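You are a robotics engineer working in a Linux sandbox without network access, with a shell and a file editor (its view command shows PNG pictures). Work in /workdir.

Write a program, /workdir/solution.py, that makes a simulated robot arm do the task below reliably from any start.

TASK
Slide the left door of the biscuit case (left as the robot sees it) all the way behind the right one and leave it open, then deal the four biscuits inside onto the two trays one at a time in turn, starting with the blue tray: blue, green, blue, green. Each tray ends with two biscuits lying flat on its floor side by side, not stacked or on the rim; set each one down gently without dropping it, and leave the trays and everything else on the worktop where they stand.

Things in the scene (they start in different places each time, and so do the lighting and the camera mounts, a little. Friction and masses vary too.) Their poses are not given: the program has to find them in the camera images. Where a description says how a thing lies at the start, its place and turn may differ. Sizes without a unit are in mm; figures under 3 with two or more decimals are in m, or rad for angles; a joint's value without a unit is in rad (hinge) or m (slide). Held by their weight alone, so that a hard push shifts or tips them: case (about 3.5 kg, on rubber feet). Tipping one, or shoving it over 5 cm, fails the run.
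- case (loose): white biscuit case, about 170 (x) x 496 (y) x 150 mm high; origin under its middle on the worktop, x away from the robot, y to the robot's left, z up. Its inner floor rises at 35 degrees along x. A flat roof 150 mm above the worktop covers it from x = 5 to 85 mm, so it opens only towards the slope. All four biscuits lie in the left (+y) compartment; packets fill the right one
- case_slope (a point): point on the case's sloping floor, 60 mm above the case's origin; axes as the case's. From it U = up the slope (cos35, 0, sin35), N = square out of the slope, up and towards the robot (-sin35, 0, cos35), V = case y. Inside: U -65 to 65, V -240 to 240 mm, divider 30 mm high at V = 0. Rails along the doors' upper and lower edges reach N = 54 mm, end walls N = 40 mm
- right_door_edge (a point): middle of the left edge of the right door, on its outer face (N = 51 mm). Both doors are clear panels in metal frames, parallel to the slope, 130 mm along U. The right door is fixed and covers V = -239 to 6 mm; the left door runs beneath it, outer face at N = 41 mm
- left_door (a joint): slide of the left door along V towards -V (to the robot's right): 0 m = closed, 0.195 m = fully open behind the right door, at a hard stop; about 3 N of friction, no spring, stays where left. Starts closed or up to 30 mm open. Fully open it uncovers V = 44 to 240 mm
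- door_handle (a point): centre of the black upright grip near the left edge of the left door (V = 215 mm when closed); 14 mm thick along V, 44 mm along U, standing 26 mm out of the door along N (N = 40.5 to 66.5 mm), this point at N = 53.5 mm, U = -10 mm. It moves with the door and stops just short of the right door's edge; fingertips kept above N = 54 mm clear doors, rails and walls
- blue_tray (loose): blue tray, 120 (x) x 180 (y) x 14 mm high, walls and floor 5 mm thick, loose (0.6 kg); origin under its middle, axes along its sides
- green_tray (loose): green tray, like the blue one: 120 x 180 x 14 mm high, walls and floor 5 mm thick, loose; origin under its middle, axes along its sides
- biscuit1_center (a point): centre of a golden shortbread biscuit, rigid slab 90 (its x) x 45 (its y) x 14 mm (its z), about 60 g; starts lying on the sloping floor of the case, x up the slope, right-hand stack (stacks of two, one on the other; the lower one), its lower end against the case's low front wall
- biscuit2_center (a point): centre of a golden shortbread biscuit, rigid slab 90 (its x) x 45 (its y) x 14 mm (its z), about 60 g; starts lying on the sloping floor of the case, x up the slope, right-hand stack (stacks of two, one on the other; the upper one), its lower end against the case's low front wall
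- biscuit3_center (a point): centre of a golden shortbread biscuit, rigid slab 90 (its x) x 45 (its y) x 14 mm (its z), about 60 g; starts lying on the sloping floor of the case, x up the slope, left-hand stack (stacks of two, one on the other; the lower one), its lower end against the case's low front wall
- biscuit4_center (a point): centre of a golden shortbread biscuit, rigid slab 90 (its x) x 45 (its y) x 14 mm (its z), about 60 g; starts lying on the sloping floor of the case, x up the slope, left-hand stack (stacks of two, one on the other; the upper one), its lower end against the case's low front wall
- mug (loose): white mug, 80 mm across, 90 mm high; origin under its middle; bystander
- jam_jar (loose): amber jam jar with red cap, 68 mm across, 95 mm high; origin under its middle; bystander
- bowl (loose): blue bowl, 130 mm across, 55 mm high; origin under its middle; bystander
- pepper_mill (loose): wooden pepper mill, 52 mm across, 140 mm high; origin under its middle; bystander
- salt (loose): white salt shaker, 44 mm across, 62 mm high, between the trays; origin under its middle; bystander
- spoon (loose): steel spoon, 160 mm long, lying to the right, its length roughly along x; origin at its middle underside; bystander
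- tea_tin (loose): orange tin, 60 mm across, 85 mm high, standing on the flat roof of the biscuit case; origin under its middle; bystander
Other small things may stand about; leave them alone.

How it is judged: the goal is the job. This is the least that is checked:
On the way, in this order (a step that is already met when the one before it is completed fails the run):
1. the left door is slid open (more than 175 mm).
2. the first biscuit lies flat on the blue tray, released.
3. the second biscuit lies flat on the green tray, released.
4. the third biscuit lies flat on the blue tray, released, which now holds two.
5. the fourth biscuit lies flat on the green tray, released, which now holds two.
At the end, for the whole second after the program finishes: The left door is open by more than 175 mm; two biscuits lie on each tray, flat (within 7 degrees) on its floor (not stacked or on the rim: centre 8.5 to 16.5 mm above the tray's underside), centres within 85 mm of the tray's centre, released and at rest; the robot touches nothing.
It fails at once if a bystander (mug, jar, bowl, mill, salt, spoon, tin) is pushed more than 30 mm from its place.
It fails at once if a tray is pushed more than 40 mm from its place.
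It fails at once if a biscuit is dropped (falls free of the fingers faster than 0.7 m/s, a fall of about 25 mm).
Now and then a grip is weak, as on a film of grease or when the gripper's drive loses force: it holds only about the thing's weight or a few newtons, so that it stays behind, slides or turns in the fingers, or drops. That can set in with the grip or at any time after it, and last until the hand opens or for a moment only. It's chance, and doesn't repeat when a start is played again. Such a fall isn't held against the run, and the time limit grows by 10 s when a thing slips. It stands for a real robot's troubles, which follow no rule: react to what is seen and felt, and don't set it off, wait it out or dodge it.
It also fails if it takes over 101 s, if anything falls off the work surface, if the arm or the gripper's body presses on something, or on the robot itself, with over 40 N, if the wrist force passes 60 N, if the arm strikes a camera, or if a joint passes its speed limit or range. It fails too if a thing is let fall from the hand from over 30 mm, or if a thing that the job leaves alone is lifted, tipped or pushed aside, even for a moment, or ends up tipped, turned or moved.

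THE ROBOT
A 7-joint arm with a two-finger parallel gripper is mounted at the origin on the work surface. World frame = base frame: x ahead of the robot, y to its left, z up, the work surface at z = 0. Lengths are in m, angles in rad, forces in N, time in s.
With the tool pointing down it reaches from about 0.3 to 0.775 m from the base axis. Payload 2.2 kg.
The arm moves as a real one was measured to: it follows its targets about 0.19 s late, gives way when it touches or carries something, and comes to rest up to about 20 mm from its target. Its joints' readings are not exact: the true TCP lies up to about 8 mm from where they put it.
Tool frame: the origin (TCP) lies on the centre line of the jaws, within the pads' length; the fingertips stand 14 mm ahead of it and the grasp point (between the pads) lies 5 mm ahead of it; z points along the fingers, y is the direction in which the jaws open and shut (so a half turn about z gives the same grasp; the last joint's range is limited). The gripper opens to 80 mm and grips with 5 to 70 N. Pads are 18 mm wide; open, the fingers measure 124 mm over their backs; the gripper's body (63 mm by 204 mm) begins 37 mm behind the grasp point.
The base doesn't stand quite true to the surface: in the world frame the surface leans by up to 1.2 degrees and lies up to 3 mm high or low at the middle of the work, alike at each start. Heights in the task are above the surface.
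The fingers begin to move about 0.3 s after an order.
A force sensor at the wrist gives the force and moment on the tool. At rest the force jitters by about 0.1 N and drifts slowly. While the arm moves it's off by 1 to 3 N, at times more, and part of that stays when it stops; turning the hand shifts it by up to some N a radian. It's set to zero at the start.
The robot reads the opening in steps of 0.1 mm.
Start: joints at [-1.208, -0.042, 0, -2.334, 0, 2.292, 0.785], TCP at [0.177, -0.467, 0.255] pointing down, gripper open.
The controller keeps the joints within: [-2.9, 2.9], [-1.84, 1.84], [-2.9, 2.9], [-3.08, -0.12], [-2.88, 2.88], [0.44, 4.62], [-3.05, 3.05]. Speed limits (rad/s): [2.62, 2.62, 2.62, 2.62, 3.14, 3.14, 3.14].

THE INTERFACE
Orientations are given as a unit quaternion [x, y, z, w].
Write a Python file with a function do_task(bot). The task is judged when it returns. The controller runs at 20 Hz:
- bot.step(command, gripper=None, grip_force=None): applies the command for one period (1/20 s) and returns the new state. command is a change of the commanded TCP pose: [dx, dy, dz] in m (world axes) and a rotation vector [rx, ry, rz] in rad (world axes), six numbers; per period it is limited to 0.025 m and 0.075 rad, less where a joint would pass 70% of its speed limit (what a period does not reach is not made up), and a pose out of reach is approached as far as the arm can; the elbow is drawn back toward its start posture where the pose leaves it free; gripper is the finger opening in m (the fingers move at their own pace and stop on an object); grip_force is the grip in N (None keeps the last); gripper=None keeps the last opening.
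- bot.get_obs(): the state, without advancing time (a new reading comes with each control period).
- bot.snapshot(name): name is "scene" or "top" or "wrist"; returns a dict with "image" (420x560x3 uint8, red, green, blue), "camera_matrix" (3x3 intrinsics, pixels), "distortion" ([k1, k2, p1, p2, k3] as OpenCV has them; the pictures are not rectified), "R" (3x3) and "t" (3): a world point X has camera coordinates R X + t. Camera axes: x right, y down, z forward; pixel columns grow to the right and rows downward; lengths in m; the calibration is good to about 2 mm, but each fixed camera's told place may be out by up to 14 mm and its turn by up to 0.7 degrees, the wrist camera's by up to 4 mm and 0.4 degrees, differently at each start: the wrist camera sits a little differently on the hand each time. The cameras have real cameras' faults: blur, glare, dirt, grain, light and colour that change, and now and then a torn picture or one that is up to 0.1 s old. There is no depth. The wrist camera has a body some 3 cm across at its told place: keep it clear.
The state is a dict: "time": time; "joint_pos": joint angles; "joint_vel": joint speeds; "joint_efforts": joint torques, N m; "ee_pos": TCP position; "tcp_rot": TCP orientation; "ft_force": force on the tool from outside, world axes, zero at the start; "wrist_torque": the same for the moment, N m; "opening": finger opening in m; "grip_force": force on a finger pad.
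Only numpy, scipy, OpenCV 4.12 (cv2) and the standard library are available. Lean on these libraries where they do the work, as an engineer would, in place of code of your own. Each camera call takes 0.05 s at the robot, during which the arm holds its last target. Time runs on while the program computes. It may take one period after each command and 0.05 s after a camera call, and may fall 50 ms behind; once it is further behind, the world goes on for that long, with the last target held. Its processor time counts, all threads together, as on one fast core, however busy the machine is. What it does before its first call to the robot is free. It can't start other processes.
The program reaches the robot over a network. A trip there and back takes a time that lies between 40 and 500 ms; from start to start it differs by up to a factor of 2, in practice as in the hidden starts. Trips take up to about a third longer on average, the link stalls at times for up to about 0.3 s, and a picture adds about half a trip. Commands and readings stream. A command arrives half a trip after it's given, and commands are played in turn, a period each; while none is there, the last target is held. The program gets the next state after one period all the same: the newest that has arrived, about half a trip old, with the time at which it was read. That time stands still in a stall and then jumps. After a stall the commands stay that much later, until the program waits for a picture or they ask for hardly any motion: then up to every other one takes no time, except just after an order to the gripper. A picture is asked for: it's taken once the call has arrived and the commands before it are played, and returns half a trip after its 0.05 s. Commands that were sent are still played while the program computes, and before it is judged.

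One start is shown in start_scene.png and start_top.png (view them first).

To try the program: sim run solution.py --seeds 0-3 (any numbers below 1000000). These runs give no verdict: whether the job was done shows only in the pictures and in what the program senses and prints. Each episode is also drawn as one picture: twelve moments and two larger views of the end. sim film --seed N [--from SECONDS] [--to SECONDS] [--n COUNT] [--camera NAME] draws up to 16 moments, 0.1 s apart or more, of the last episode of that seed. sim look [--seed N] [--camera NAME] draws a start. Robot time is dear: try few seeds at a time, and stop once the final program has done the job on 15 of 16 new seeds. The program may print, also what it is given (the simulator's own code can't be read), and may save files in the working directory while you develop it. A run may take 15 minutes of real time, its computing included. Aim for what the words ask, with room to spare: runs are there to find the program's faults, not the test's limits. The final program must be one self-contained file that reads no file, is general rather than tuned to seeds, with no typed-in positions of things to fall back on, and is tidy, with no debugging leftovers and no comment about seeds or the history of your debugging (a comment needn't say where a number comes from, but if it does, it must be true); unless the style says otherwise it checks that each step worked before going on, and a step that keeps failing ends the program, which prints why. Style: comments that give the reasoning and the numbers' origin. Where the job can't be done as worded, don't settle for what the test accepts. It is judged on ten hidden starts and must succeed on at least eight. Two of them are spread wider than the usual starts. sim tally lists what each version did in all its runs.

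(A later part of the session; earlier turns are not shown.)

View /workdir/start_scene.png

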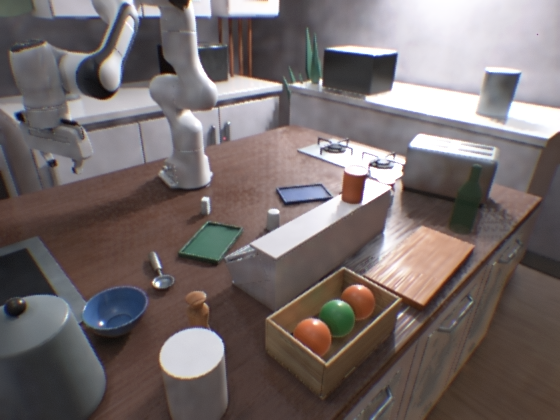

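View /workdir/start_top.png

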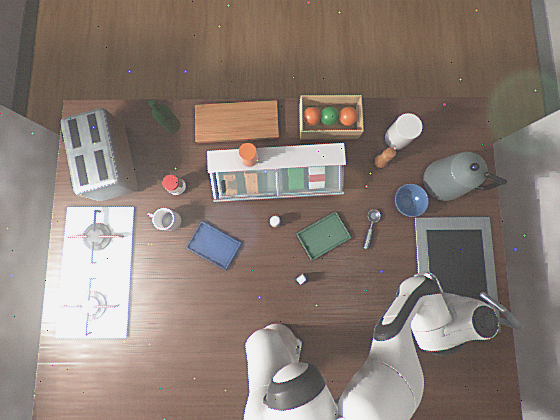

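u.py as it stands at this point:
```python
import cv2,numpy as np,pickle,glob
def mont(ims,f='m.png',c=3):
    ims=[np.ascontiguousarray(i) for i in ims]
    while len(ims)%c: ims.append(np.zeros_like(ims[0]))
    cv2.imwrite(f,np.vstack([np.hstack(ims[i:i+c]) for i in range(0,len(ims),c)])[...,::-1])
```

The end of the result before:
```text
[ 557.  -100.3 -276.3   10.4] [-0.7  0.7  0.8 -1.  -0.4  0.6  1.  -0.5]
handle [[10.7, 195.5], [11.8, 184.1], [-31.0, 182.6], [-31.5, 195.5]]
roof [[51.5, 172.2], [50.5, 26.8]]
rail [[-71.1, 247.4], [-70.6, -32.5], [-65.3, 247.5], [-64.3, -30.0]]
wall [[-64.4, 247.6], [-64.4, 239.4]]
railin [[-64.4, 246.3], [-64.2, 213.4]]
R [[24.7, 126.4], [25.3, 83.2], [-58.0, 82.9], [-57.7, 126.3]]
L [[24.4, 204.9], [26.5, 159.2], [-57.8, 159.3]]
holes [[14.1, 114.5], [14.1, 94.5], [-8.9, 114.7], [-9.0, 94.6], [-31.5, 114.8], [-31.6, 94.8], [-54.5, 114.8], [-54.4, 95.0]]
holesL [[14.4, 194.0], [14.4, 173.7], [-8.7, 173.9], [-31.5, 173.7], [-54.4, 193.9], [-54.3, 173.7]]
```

```bash
cd /workdir; for s in $(seq 32 55); do sim look --seed $s --camera top >/dev/null; done; mkdir -p src; cat > src/a_base.py <<'E'
import cv2
import numpy as np
from scipy.optimize import least_squares
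from scipy.spatial.transform import Rotation

cv2.setNumThreads(1)  # processor time counts over all threads
MM = 1e-3


class Failure(Exception):
    """A step that cannot be done; the message says why."""


# ---------------------------------------------------------------- poses (4 x 4 matrices)

def pose(x=0.0, y=0.0, z=0.0, rx=0.0, ry=0.0, rz=0.0):
    """Shift in m and rotation vector in rad."""
    T = np.eye(4)
    T[:3, :3] = cv2.Rodrigues(np.array([rx, ry, rz], float))[0]
    T[:3, 3] = x, y, z
    return T


def inv(T):
    return np.linalg.inv(T)


def apply(T, points):
    return np.asarray(points, float) @ T[:3, :3].T + T[:3, 3]


def yaw_of(T):
    return np.arctan2(T[1, 0], T[0, 0])


def difference(A, B):
    """The six numbers that take pose B to pose A, in world axes as bot.step wants them."""
    turn = Rotation.from_matrix(A[:3, :3] @ B[:3, :3].T).as_rotvec()
    return np.r_[A[:3, 3] - B[:3, 3], turn]


def moved(T, change):
    """Pose T after a change of six numbers in world axes."""
    out = pose(0, 0, 0, *change[3:]) @ T
    out[:3, 3] = T[:3, 3] + change[:3]
    return out


# ---------------------------------------------------------------- the things, as the task gives them

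SLOPE_ANGLE = np.radians(35)
SLOPE = pose(z=60 * MM, ry=-SLOPE_ANGLE)  # case frame to (U, V, N)
DOWN = pose(rx=np.pi)                     # fingers along -z, wrist camera on the +x side
E
cat > src/b_view.py <<'E'


# ---------------------------------------------------------------- pictures

class View:
    """An undistorted picture with its camera; 'shift' is the wrist camera's measured mounting error."""

    def __init__(self, shot, shift=(0, 0, 0)):
        self.K = np.array(shot["camera_matrix"], float)
        clean = cv2.medianBlur(shot["image"], 3)  # takes out hot pixels
        self.image = cv2.undistort(clean, self.K, np.array(shot["distortion"], float)).astype(np.float32)
        self.T = np.eye(4)  # world to camera
        self.T[:3, :3], self.T[:3, 3] = shot["R"], np.add(shot["t"], shift)
        self.eye = inv(self.T)[:3, 3]

    def project(self, points):
        p = apply(self.T, points) @ self.K.T
        return p[..., :2] / p[..., 2:]

    def plan(self, picture, frame, half, step):
        """The picture redrawn on the xy plane of 'frame': x along the columns, origin in the middle."""
        nx, ny = (int(round(h / step)) for h in half)
        grid = np.array([[step, 0, -nx * step], [0, step, -ny * step], [0, 0, 0], [0, 0, 1]])
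        H = self.K @ (self.T @ frame @ grid)[:3]
        return cv2.warpPerspective(picture, H, (2 * nx + 1, 2 * ny + 1), borderMode=cv2.BORDER_REPLICATE,
                                   flags=cv2.INTER_LINEAR | cv2.WARP_INVERSE_MAP)


def cell_pose(frame, shape, row, col, step):
    """The pose of a cell of a plan made on 'frame'."""
    return frame @ pose((col - shape[1] // 2) * step, (row - shape[0] // 2) * step)


def channel(view, red, green, blue):
    return view.image @ np.array([red, green, blue], np.float32)


def find_rectangle(view, picture, frame, half, size, yaws, step, allowed=None):
    """Pose and contrast of the best rectangle of this size that is brighter than its surroundings.

    Eight stretches of the outline are compared, inside with outside. The weakest counts as much as
    their mean, so that a bright thing of another shape scores badly.
    """
    hx, hy = (int(round(s / 2 / step)) for s in size)
    band, best = 3, (-np.inf, None)
    for yaw in yaws:
        turned = frame @ pose(rz=yaw)
        pad = max(hx, hy) + band
        plan = view.plan(picture, turned, np.add(half, pad * step), step)
        along_y, along_x = cv2.blur(plan, (band, hy | 1)), cv2.blur(plan, (hx | 1, band))
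        rows, cols = plan.shape[0] - 2 * pad, plan.shape[1] - 2 * pad

        def at(a, dx, dy):
            return a[pad + dy:pad + dy + rows, pad + dx:pad + dx + cols]

        sides = []
        for s in (-1, 1):
            for t in (-1, 1):
                sides.append(at(along_y, s * (hx - 2), t * (hy // 2)) - at(along_y, s * (hx + 2), t * (hy // 2)))
                sides.append(at(along_x, t * (hx // 2), s * (hy - 2)) - at(along_x, t * (hx // 2), s * (hy + 2)))
        score = (np.min(sides, axis=0) + np.mean(sides, axis=0)) / 2
        for _ in range(6):
            _, value, _, (col, row) = cv2.minMaxLoc(score)
            found = cell_pose(turned, score.shape, row, col, step)
            if value <= best[0]:
                break
            if allowed is None or allowed(found):
                best = value, found
                break
            cv2.circle(score, (col, row), min(hx, hy), -1e9, -1)
    return best[1], best[0]


def find_discs(view, picture, frame, half, radius, step=4 * MM):
    """Centres and contrasts of discs of this radius whose rim is brighter than what lies around it."""
    plan = view.plan(picture, frame, half, step)
    r = radius / step
    y, x = np.mgrid[-int(r) - 4:int(r) + 5, -int(r) - 4:int(r) + 5]
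    distance, sector = np.hypot(x, y), np.floor(np.arctan2(y, x) / (np.pi / 4)) % 8
    sectors = []
    for k in range(8):
        inner = (sector == k) & (distance > r - 2) & (distance <= r)
        outer = (sector == k) & (distance > r + 1) & (distance <= r + 4)
        sectors.append(cv2.filter2D(plan, -1, (inner / inner.sum() - outer / outer.sum()).astype(np.float32)))
    # The thing's own side, seen at a slant, hides the rim's contrast on up to three sectors.
    score = np.sort(sectors, axis=0)[1:5].mean(axis=0)
    peaks = np.argwhere((score == cv2.dilate(score, np.ones((15, 15)))) & (score > 0))
    found = [(cell_pose(frame, plan.shape, row, col, step)[:3, 3], score[row, col]) for row, col in peaks]
    return sorted(found, key=lambda f: -f[1])
E
cat > t_top.py <<'E'
from u import *
import time
exec(open('src/a_base.py').read()+open('src/b_view.py').read())
D=pickle.load(open(glob.glob('d/p1*')[0],'rb'))
s0=D['snaps'][0][1]
def rect(T,sx,sy): return apply(T,[[-sx/2,-sy/2,0],[sx/2,-sy/2,0],[sx/2,sy/2,0],[-sx/2,sy/2,0]])
out=[]
for i in list(range(1,9))+list(range(10,58)):
    s=dict(s0);s['image']=cv2.imread(f'pics/look_{i}.png')[...,::-1].copy()
    t0=time.process_time()
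    v=View(s)
    roof,sc=find_rectangle(v,channel(v,0,.3,.7),pose(.62,0,.15),(.2,.28),(.08,.496),np.radians(np.arange(-36,37,2)),4*MM)
    case=roof@pose(-.045,0,-.15)
    ok=lambda T: apply(inv(case),T[:3,3])[0]<-.1 or abs(apply(inv(case),T[:3,3])[1])>.28
    tr=[find_rectangle(v,channel(v,*w),pose(.4,0,.012),(.45,.45),(.12,.18),np.radians(np.arange(-90,90,6)),5*MM,ok) for w in [(0,-1,1),(-.5,1,-.5)]]
    im=cv2.resize(v.image.astype(np.uint8),None,fx=1.4,fy=1.4)
    for T,a,b in [(roof,.08,.496),(tr[0][0],.12,.18),(tr[1][0],.12,.18)]:
        cv2.polylines(im,[np.int32(v.project(rect(T,a,b))*1.4+.7)],True,(255,0,255))
    txt=''
    for r,h,w in [(.04,.09,(0,.3,.7)),(.022,.062,(0,.3,.7)),(.034,.095,(1,-1,0)),(.065,.055,(-1,0,1))]:
        f=[d for d in find_discs(v,channel(v,*w),pose(.48,0,h),(.25,.56),r) if ok(pose(*d[0]))]
        a=np.linspace(0,6.28,20);cv2.polylines(im,[np.int32(v.project(f[0][0]+r*np.c_[np.cos(a),np.sin(a),0*a])*1.4+.7)],True,(255,255,0))
        txt+=f' | {f[0][1]:.0f} {f[1][1]:.0f}'
    print(i,case[:2,3].round(2),round(np.degrees(yaw_of(case))),round(sc),[(round(t[1]),t[0][:2,3].round(2).tolist()) for t in tr],txt,round(time.process_time()-t0,2))
    out.append(im[168:448,168:644])
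mont(out[:28],'m.png',4);mont(out[28:],'m2.png',4)
E
python3 t_top.py
```

View /workdir/m.png

View /workdir/m2.png

```text
1 [ 0.56 -0.1 ] -18 90 [(40, [0.34, -0.3]), (20, [0.35, 0.28])]  | 78 38 | 100 80 | 39 13 | 63 34 0.17
2 [0.63 0.05] 4 85 [(64, [0.37, -0.26]), (30, [0.38, 0.31])]  | 100 67 | 80 61 | 56 10 | 78 42 0.16
3 [ 0.63 -0.  ] -4 105 [(40, [0.44, -0.23]), (23, [0.37, 0.29])]  | 96 70 | 116 88 | 49 12 | 55 31 0.17
4 [ 0.67 -0.09] 4 98 [(49, [0.45, 0.17]), (23, [0.43, -0.22])]  | 64 41 | 86 54 | 52 10 | 42 41 0.16
5 [ 0.64 -0.02] -2 79 [(45, [0.45, -0.29]), (28, [0.41, 0.21])]  | 55 39 | 89 79 | 47 8 | 38 37 0.16
6 [0.63 0.03] 2 76 [(77, [0.41, 0.19]), (31, [0.4, -0.25])]  | 88 70 | 92 68 | 58 20 | 92 56 0.16
7 [ 0.61 -0.01] -16 80 [(54, [0.45, 0.17]), (27, [0.34, -0.31])]  | 87 79 | 98 92 | 66 16 | 49 46 0.16
8 [0.66 0.  ] 0 93 [(51, [0.45, 0.22]), (25, [0.36, -0.23])]  | 79 36 | 89 56 | 72 11 | 61 42 0.15
10 [0.63 0.15] -14 84 [(39, [0.38, -0.18]), (25, [0.45, 0.29])]  | 82 28 | 65 38 | 58 14 | 52 34 0.16
11 [ 0.63 -0.01] 0 71 [(64, [0.36, -0.28]), (38, [0.4, 0.26])]  | 76 75 | 100 66 | 19 16 | 96 55 0.17
12 [ 0.63 -0.09] -14 104 [(54, [0.38, 0.28]), (25, [0.32, -0.29])]  | 85 67 | 101 88 | 61 16 | 42 39 0.16
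13 [ 0.64 -0.09] 0 55 [(38, [0.43, 0.13]), (23, [0.43, -0.24])]  | 52 46 | 66 64 | 8 8 | 47 33 0.16
14 [0.63 0.04] -12 114 [(40, [0.39, -0.17]), (30, [0.46, 0.21])]  | 89 56 | 85 84 | 47 11 | 66 29 0.15
15 [ 0.64 -0.09] -4 95 [(38, [0.46, 0.13]), (24, [0.42, -0.21])]  | 76 46 | 80 73 | 28 11 | 63 33 0.16
16 [ 0.66 -0.  ] 2 103 [(50, [0.46, 0.15]), (23, [0.33, -0.3])]  | 91 48 | 89 88 | 42 7 | 67 48 0.17
17 [0.68 0.05] 0 109 [(40, [0.47, 0.24]), (29, [0.46, -0.16])]  | 87 83 | 74 64 | 26 17 | 69 34 0.16
18 [ 0.62 -0.06] 10 104 [(62, [0.31, 0.25]), (30, [0.4, -0.21])]  | 92 38 | 102 82 | 27 24 | 82 46 0.16
19 [ 0.64 -0.  ] 8 97 [(50, [0.44, 0.24]), (24, [0.43, -0.28])]  | 76 51 | 69 54 | 69 13 | 47 41 0.16
20 [0.61 0.08] 8 71 [(64, [0.39, 0.26]), (38, [0.41, -0.18])]  | 85 81 | 91 83 | 41 16 | 89 55 0.16
21 [0.59 0.08] -4 87 [(42, [0.39, 0.31]), (23, [0.36, -0.22])]  | 77 65 | 97 81 | 46 13 | 65 34 0.14
22 [0.62 0.06] -12 96 [(40, [0.37, -0.23]), (20, [0.44, 0.3])]  | 95 43 | 105 78 | 67 10 | 76 28 0.14
23 [0.65 0.13] 2 96 [(57, [0.43, -0.27]), (34, [0.37, 0.28])]  | 87 52 | 80 58 | 66 10 | 78 47 0.13
24 [ 0.63 -0.04] -8 80 [(42, [0.42, 0.2]), (27, [0.42, -0.23])]  | 90 37 | 91 88 | 66 21 | 81 43 0.14
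25 [0.62 0.06] 0 79 [(42, [0.46, 0.22]), (24, [0.44, -0.15])]  | 66 25 | 64 31 | 41 14 | 50 33 0.15
26 [ 0.59 -0.05] -12 97 [(45, [0.46, 0.16]), (26, [0.37, -0.29])]  | 93 35 | 87 78 | 48 10 | 41 35 0.16
27 [ 0.69 -0.08] 0 92 [(32, [0.5, -0.33]), (28, [0.35, 0.3])]  | 99 27 | 76 70 | 39 18 | 54 33 0.16
28 [ 0.64 -0.08] -12 91 [(43, [0.49, 0.27]), (24, [0.38, -0.24])]  | 83 42 | 91 82 | 50 10 | 47 36 0.16
29 [0.65 0.01] 6 97 [(40, [0.41, -0.22]), (29, [0.39, 0.26])]  | 66 62 | 64 54 | 74 12 | 43 35 0.15
30 [ 0.65 -0.01] -2 82 [(40, [0.41, -0.24]), (23, [0.38, 0.24])]  | 75 39 | 83 55 | 54 7 | 63 31 0.16
31 [ 0.63 -0.01] -2 100 [(39, [0.42, -0.24]), (27, [0.33, 0.29])]  | 67 40 | 83 79 | 64 17 | 54 37 0.16
32 [ 0.64 -0.05] 6 111 [(52, [0.4, 0.28]), (28, [0.45, -0.26])]  | 102 76 | 93 83 | 54 12 | 82 47 0.16
33 [ 0.62 -0.04] -2 97 [(45, [0.4, 0.22]), (23, [0.39, -0.17])]  | 77 48 | 77 67 | 67 10 | 48 40 0.17
34 [ 0.63 -0.02] 16 84 [(36, [0.43, -0.28]), (19, [0.34, 0.28])]  | 44 44 | 58 48 | 39 8 | 54 29 0.18
35 [ 0.64 -0.13] -14 95 [(53, [0.46, 0.13]), (23, [0.34, -0.28])]  | 72 44 | 77 57 | 65 17 | 51 49 0.16
36 [0.65 0.04] -6 91 [(44, [0.46, 0.22]), (25, [0.39, -0.2])]  | 78 53 | 100 73 | 69 11 | 49 40 0.17
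37 [0.61 0.04] 12 101 [(44, [0.32, 0.27]), (26, [0.48, -0.29])]  | 96 58 | 83 80 | 55 10 | 64 36 0.16
38 [ 0.63 -0.04] -2 99 [(52, [0.4, 0.21]), (27, [0.39, -0.18])]  | 87 56 | 87 67 | 54 10 | 62 48 0.15
39 [0.56 0.09] -2 69 [(62, [0.44, -0.29]), (42, [0.36, 0.24])]  | 75 45 | 109 71 | 71 18 | 72 50 0.15
40 [ 0.63 -0.03] -8 106 [(56, [0.39, 0.26]), (24, [0.41, -0.19])]  | 86 82 | 64 64 | 31 9 | 71 41 0.14
41 [0.62 0.04] -6 82 [(40, [0.45, 0.23]), (12, [0.42, -0.13])]  | 98 87 | 77 77 | 50 9 | 63 36 0.15
42 [ 0.65 -0.05] 4 91 [(54, [0.4, -0.29]), (38, [0.49, 0.28])]  | 93 29 | 89 69 | 66 13 | 59 41 0.16
43 [0.6  0.03] -18 95 [(34, [0.38, -0.26]), (19, [0.41, 0.26])]  | 67 58 | 58 54 | 49 11 | 61 25 0.16
44 [ 0.64 -0.03] -16 86 [(27, [0.41, -0.19]), (28, [0.48, 0.21])]  | 85 54 | 88 66 | 59 13 | 52 28 0.16
45 [0.63 0.02] 0 100 [(44, [0.37, -0.29]), (32, [0.45, 0.28])]  | 69 67 | 91 72 | 52 9 | 56 37 0.16
46 [ 0.61 -0.06] 10 88 [(44, [0.39, -0.27]), (22, [0.39, 0.17])]  | 72 41 | 83 75 | 34 15 | 48 32 0.16
47 [ 0.68 -0.01] 0 63 [(77, [0.41, 0.26]), (38, [0.35, -0.29])]  | 72 42 | 95 89 | 71 14 | 66 64 0.15
48 [ 0.58 -0.01] -4 109 [(51, [0.34, 0.29]), (21, [0.36, -0.3])]  | 66 54 | 67 59 | 53 7 | 44 38 0.15
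49 [0.62 0.02] 0 79 [(33, [0.44, -0.26]), (23, [0.33, 0.29])]  | 56 46 | 71 48 | 38 10 | 34 28 0.15
50 [ 0.66 -0.12] 4 99 [(34, [0.39, -0.25]), (27, [0.41, 0.19])]  | 60 52 | 77 61 | 73 12 | 60 31 0.15
51 [0.62 0.06] -6 106 [(41, [0.4, -0.29]), (29, [0.41, 0.22])]  | 91 65 | 85 81 | 50 10 | 58 34 0.16
52 [0.64 0.04] 4 104 [(46, [0.46, -0.33]), (27, [0.44, 0.28])]  | 83 45 | 87 81 | 61 19 | 61 43 0.16
53 [ 0.58 -0.02] -6 97 [(45, [0.4, 0.29]), (24, [0.42, -0.33])]  | 73 71 | 86 82 | 67 10 | 54 40 0.15
54 [0.58 0.11] -2 97 [(37, [0.48, -0.28]), (30, [0.35, 0.3])]  | 72 32 | 83 76 | 76 10 | 54 30 0.15
55 [ 0.59 -0.05] 4 97 [(38, [0.37, -0.24]), (23, [0.42, 0.29])]  | 63 49 | 70 52 | 65 14 | 58 25 0.15
56 [ 0.61 -0.05] -6 95 [(66, [0.35, 0.27]), (32, [0.36, -0.27])]  | 91 77 | 113 77 | 82 17 | 93 60 0.14
57 [ 0.65 -0.03] -14 95 [(49, [0.41, 0.22]), (24, [0.4, -0.21])]  | 100 82 | 68 65 | 35 9 | 48 34 0.14
```

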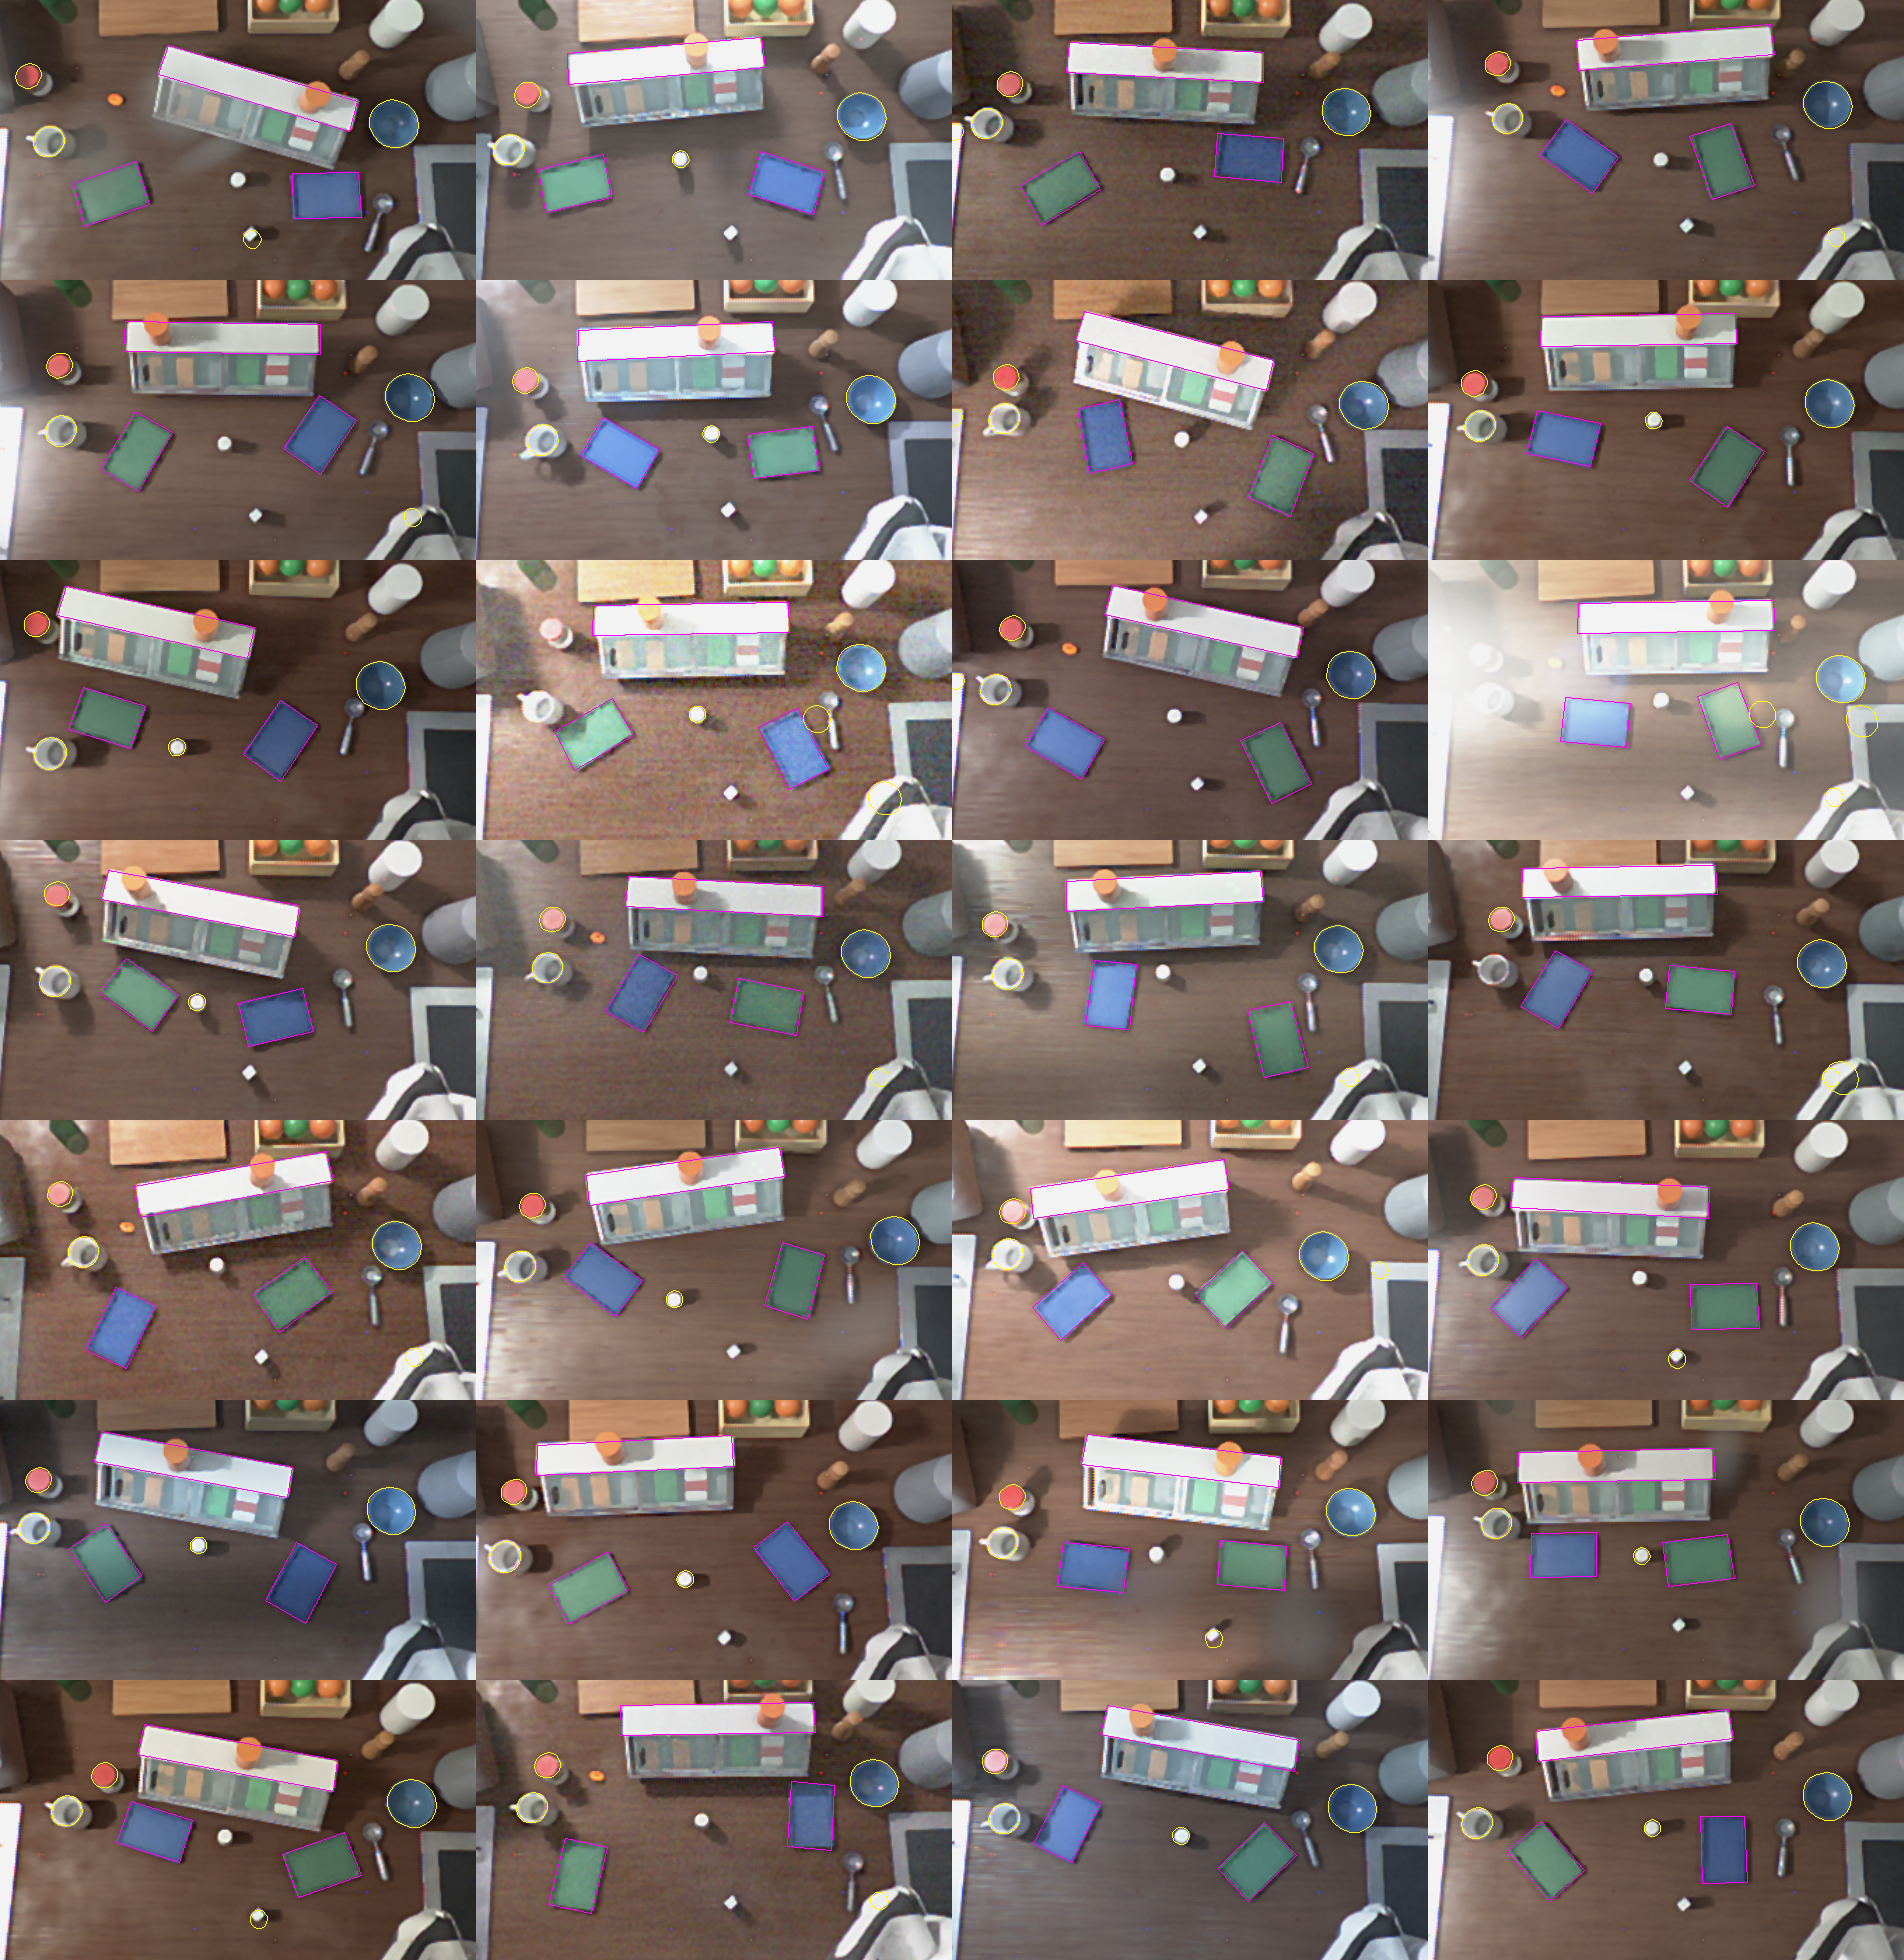

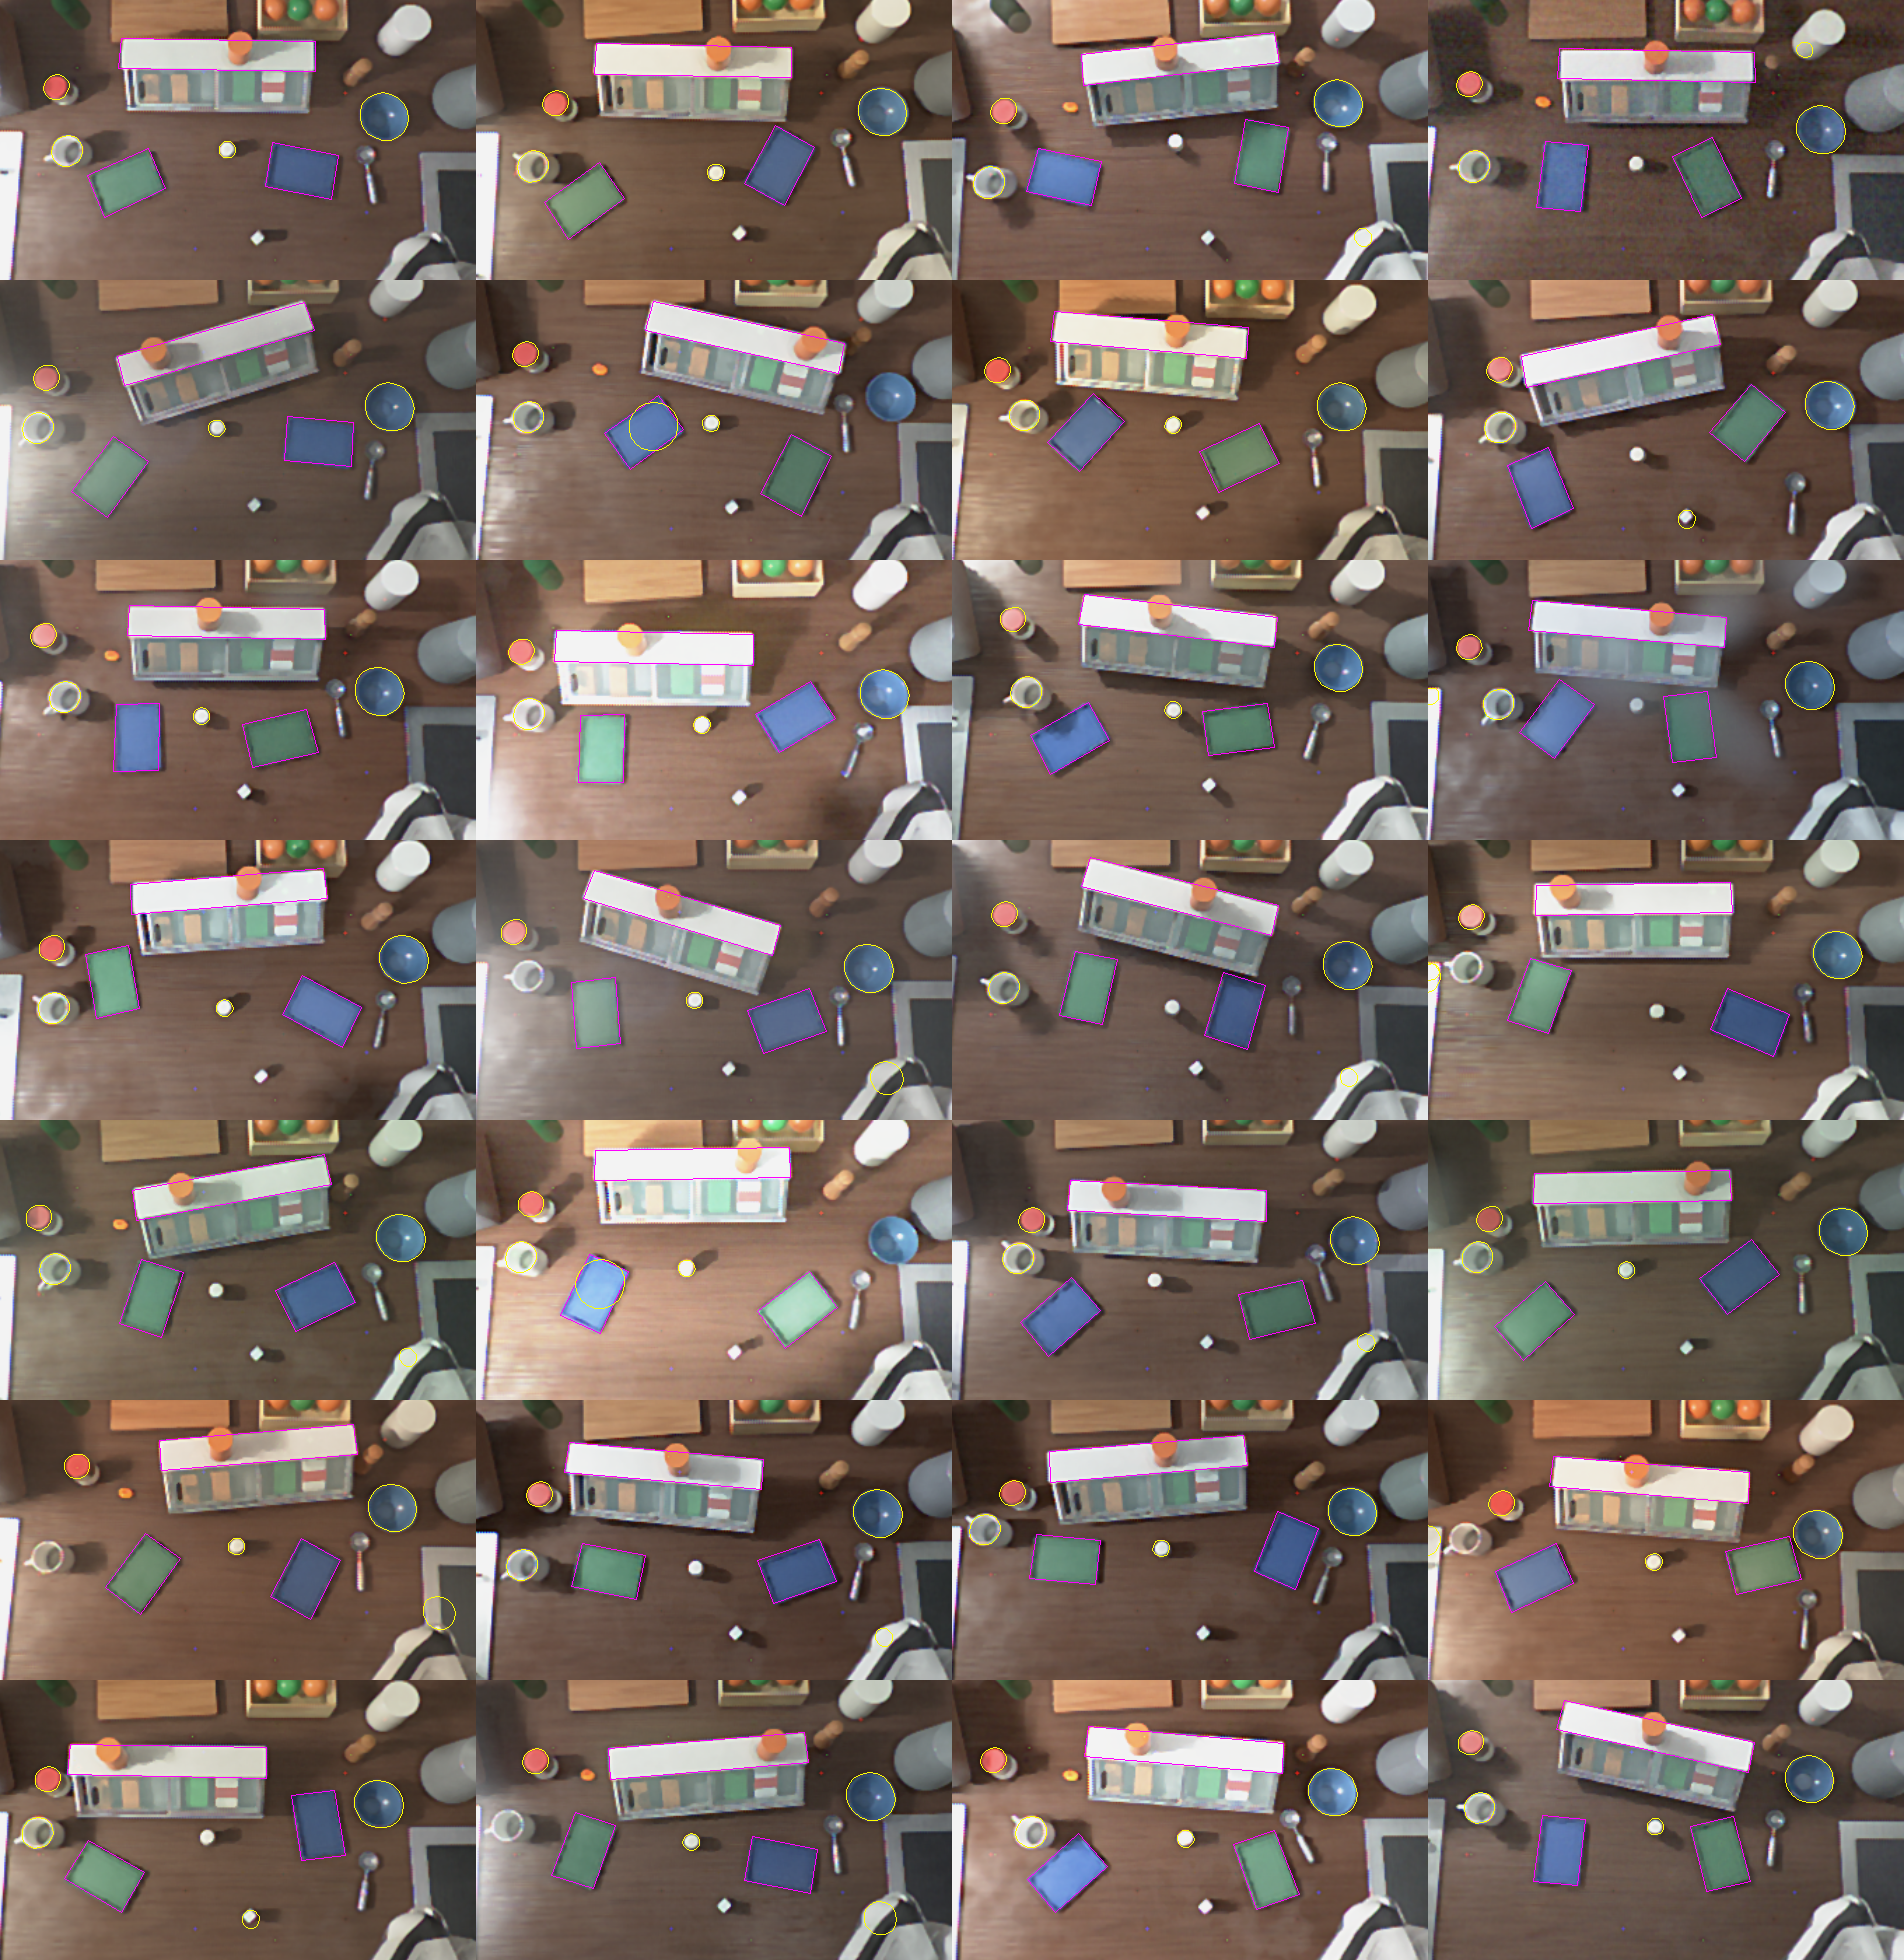

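```bash
cd /workdir; cat > src/p2.py <<'E'

import pickle,os
def do_task(bot):
    D={'snaps':[], 'log':[]}
    def snap(n,tag):
        s=bot.snapshot(n); o=bot.get_obs(); D['snaps'].append((tag,s,o)); return s
    v=View(snap('top','top'))
    roof,sc=find_rectangle(v,channel(v,0,.3,.7),pose(.62,0,.15),(.2,.28),(.08,.496),np.radians(np.arange(-36,37,2)),4*MM)
    S=roof@pose(-.045,0,-.15)@SLOPE; D['S']=S
    o=bot.get_obs(); T=np.eye(4);T[:3,:3]=Rotation.from_quat(o['tcp_rot']).as_matrix();T[:3,3]=o['ee_pos']
    st=[T]
    def go(G,dur,hold=15,g=None):
        A=st[0]; d=difference(G,A); n=int(dur*20)
        for i in range(1,n+hold+1):
            u=min(1,i/n); u=u*u*(3-2*u); N=moved(A,u*d)
            o=bot.step(difference(N,st[0]),gripper=g); st[0]=N; D['log'].append((N,o))
    go(S@pose(.014,.105,.225)@DOWN,2.6,g=0.0); snap('wrist','far0')
    go(S@pose(.0,.115,.18)@DOWN,.8,g=0.056); snap('wrist','near56')
    go(S@pose(.0,.115,.18)@DOWN,.1,g=0.02); snap('wrist','near20')
    if not os.path.exists('d/dyn'):
        open('d/dyn','w')
        for a in [(-.02,.18,.16,1),(-.02,.18,.10,1.5),(-.02,.183,.10,.2),(-.02,.177,.10,.2),(-.02,.177,.097,.2),(-.02,.177,.103,.2),(-.02,.1,.16,1),(-.02,.1,.10,3),(-.02,.1,.18,.8)]:
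            go(S@pose(*a[:3])@DOWN,a[3],20)
        for a in [(.4,.25,.2,.8,1.6),(.4,.25,.13,.8,1.5),(.4,.25,.2,.8,.7),(.4,-.25,.2,-1.2,2),(.4,-.25,.13,-1.2,1.5),(.4,-.25,.2,-1.2,.7)]:
            go(pose(*a[:3],rz=a[3])@DOWN,a[4],20)
        go(S@pose(-.02,.18,.16)@DOWN,2,20)
    pickle.dump(D,open(f'd/p2_{len(os.listdir("d")):02d}.pkl','wb'))
E
cat src/a_base.py src/b_view.py src/p2.py > probe2.py; sim run probe2.py --seeds 1; sim run probe2.py --seeds 9-11,14,39 || sim run probe2.py --seeds 9-12; ls d; python3 -c "
from u import *
mont([s['image'] for f in sorted(glob.glob('d/p2*')) for n,s,o in pickle.load(open(f,'rb'))['snaps'][1:]])"
```

View /workdir/m.png

```text
seed 1: ran (41.98 s)
  peaks (forces smoothed over 0.04 s; joint_speed as a share of its limit): {'wrist_N': 1.2, 'joint_speed': 0.7}
seed 1 drawn, picture: /workdir/pics/film_2_1.png
1 run
seed 9: ran (7.86 s)
  peaks (forces smoothed over 0.04 s; joint_speed as a share of its limit): {'wrist_N': 1.05, 'joint_speed': 0.65}
seed 10: ran (8.17 s)
  peaks (forces smoothed over 0.04 s; joint_speed as a share of its limit): {'wrist_N': 1.74, 'joint_speed': 0.54}
seed 11: ran (8.28 s)
  peaks (forces smoothed over 0.04 s; joint_speed as a share of its limit): {'wrist_N': 0.94, 'joint_speed': 0.7}
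seed 14: ran (7.88 s)
  peaks (forces smoothed over 0.04 s; joint_speed as a share of its limit): {'wrist_N': 1.02, 'joint_speed': 0.7}
seed 39: ran (7.9 s)
  peaks (forces smoothed over 0.04 s; joint_speed as a share of its limit): {'wrist_N': 1.04, 'joint_speed': 0.46}
seed 9 drawn, picture: /workdir/pics/film_7_9.png
seed 10 drawn, picture: /workdir/pics/film_7_10.png
seed 11 drawn, picture: /workdir/pics/film_7_11.png
seed 14 drawn, picture: /workdir/pics/film_7_14.png
seed 39 drawn, picture: /workdir/pics/film_7_39.png
5 run
dyn
p1_1799214331.pkl
p2_02.pkl
p2_03.pkl
p2_04.pkl
p2_05.pkl
p2_06.pkl
p2_07.pkl
```

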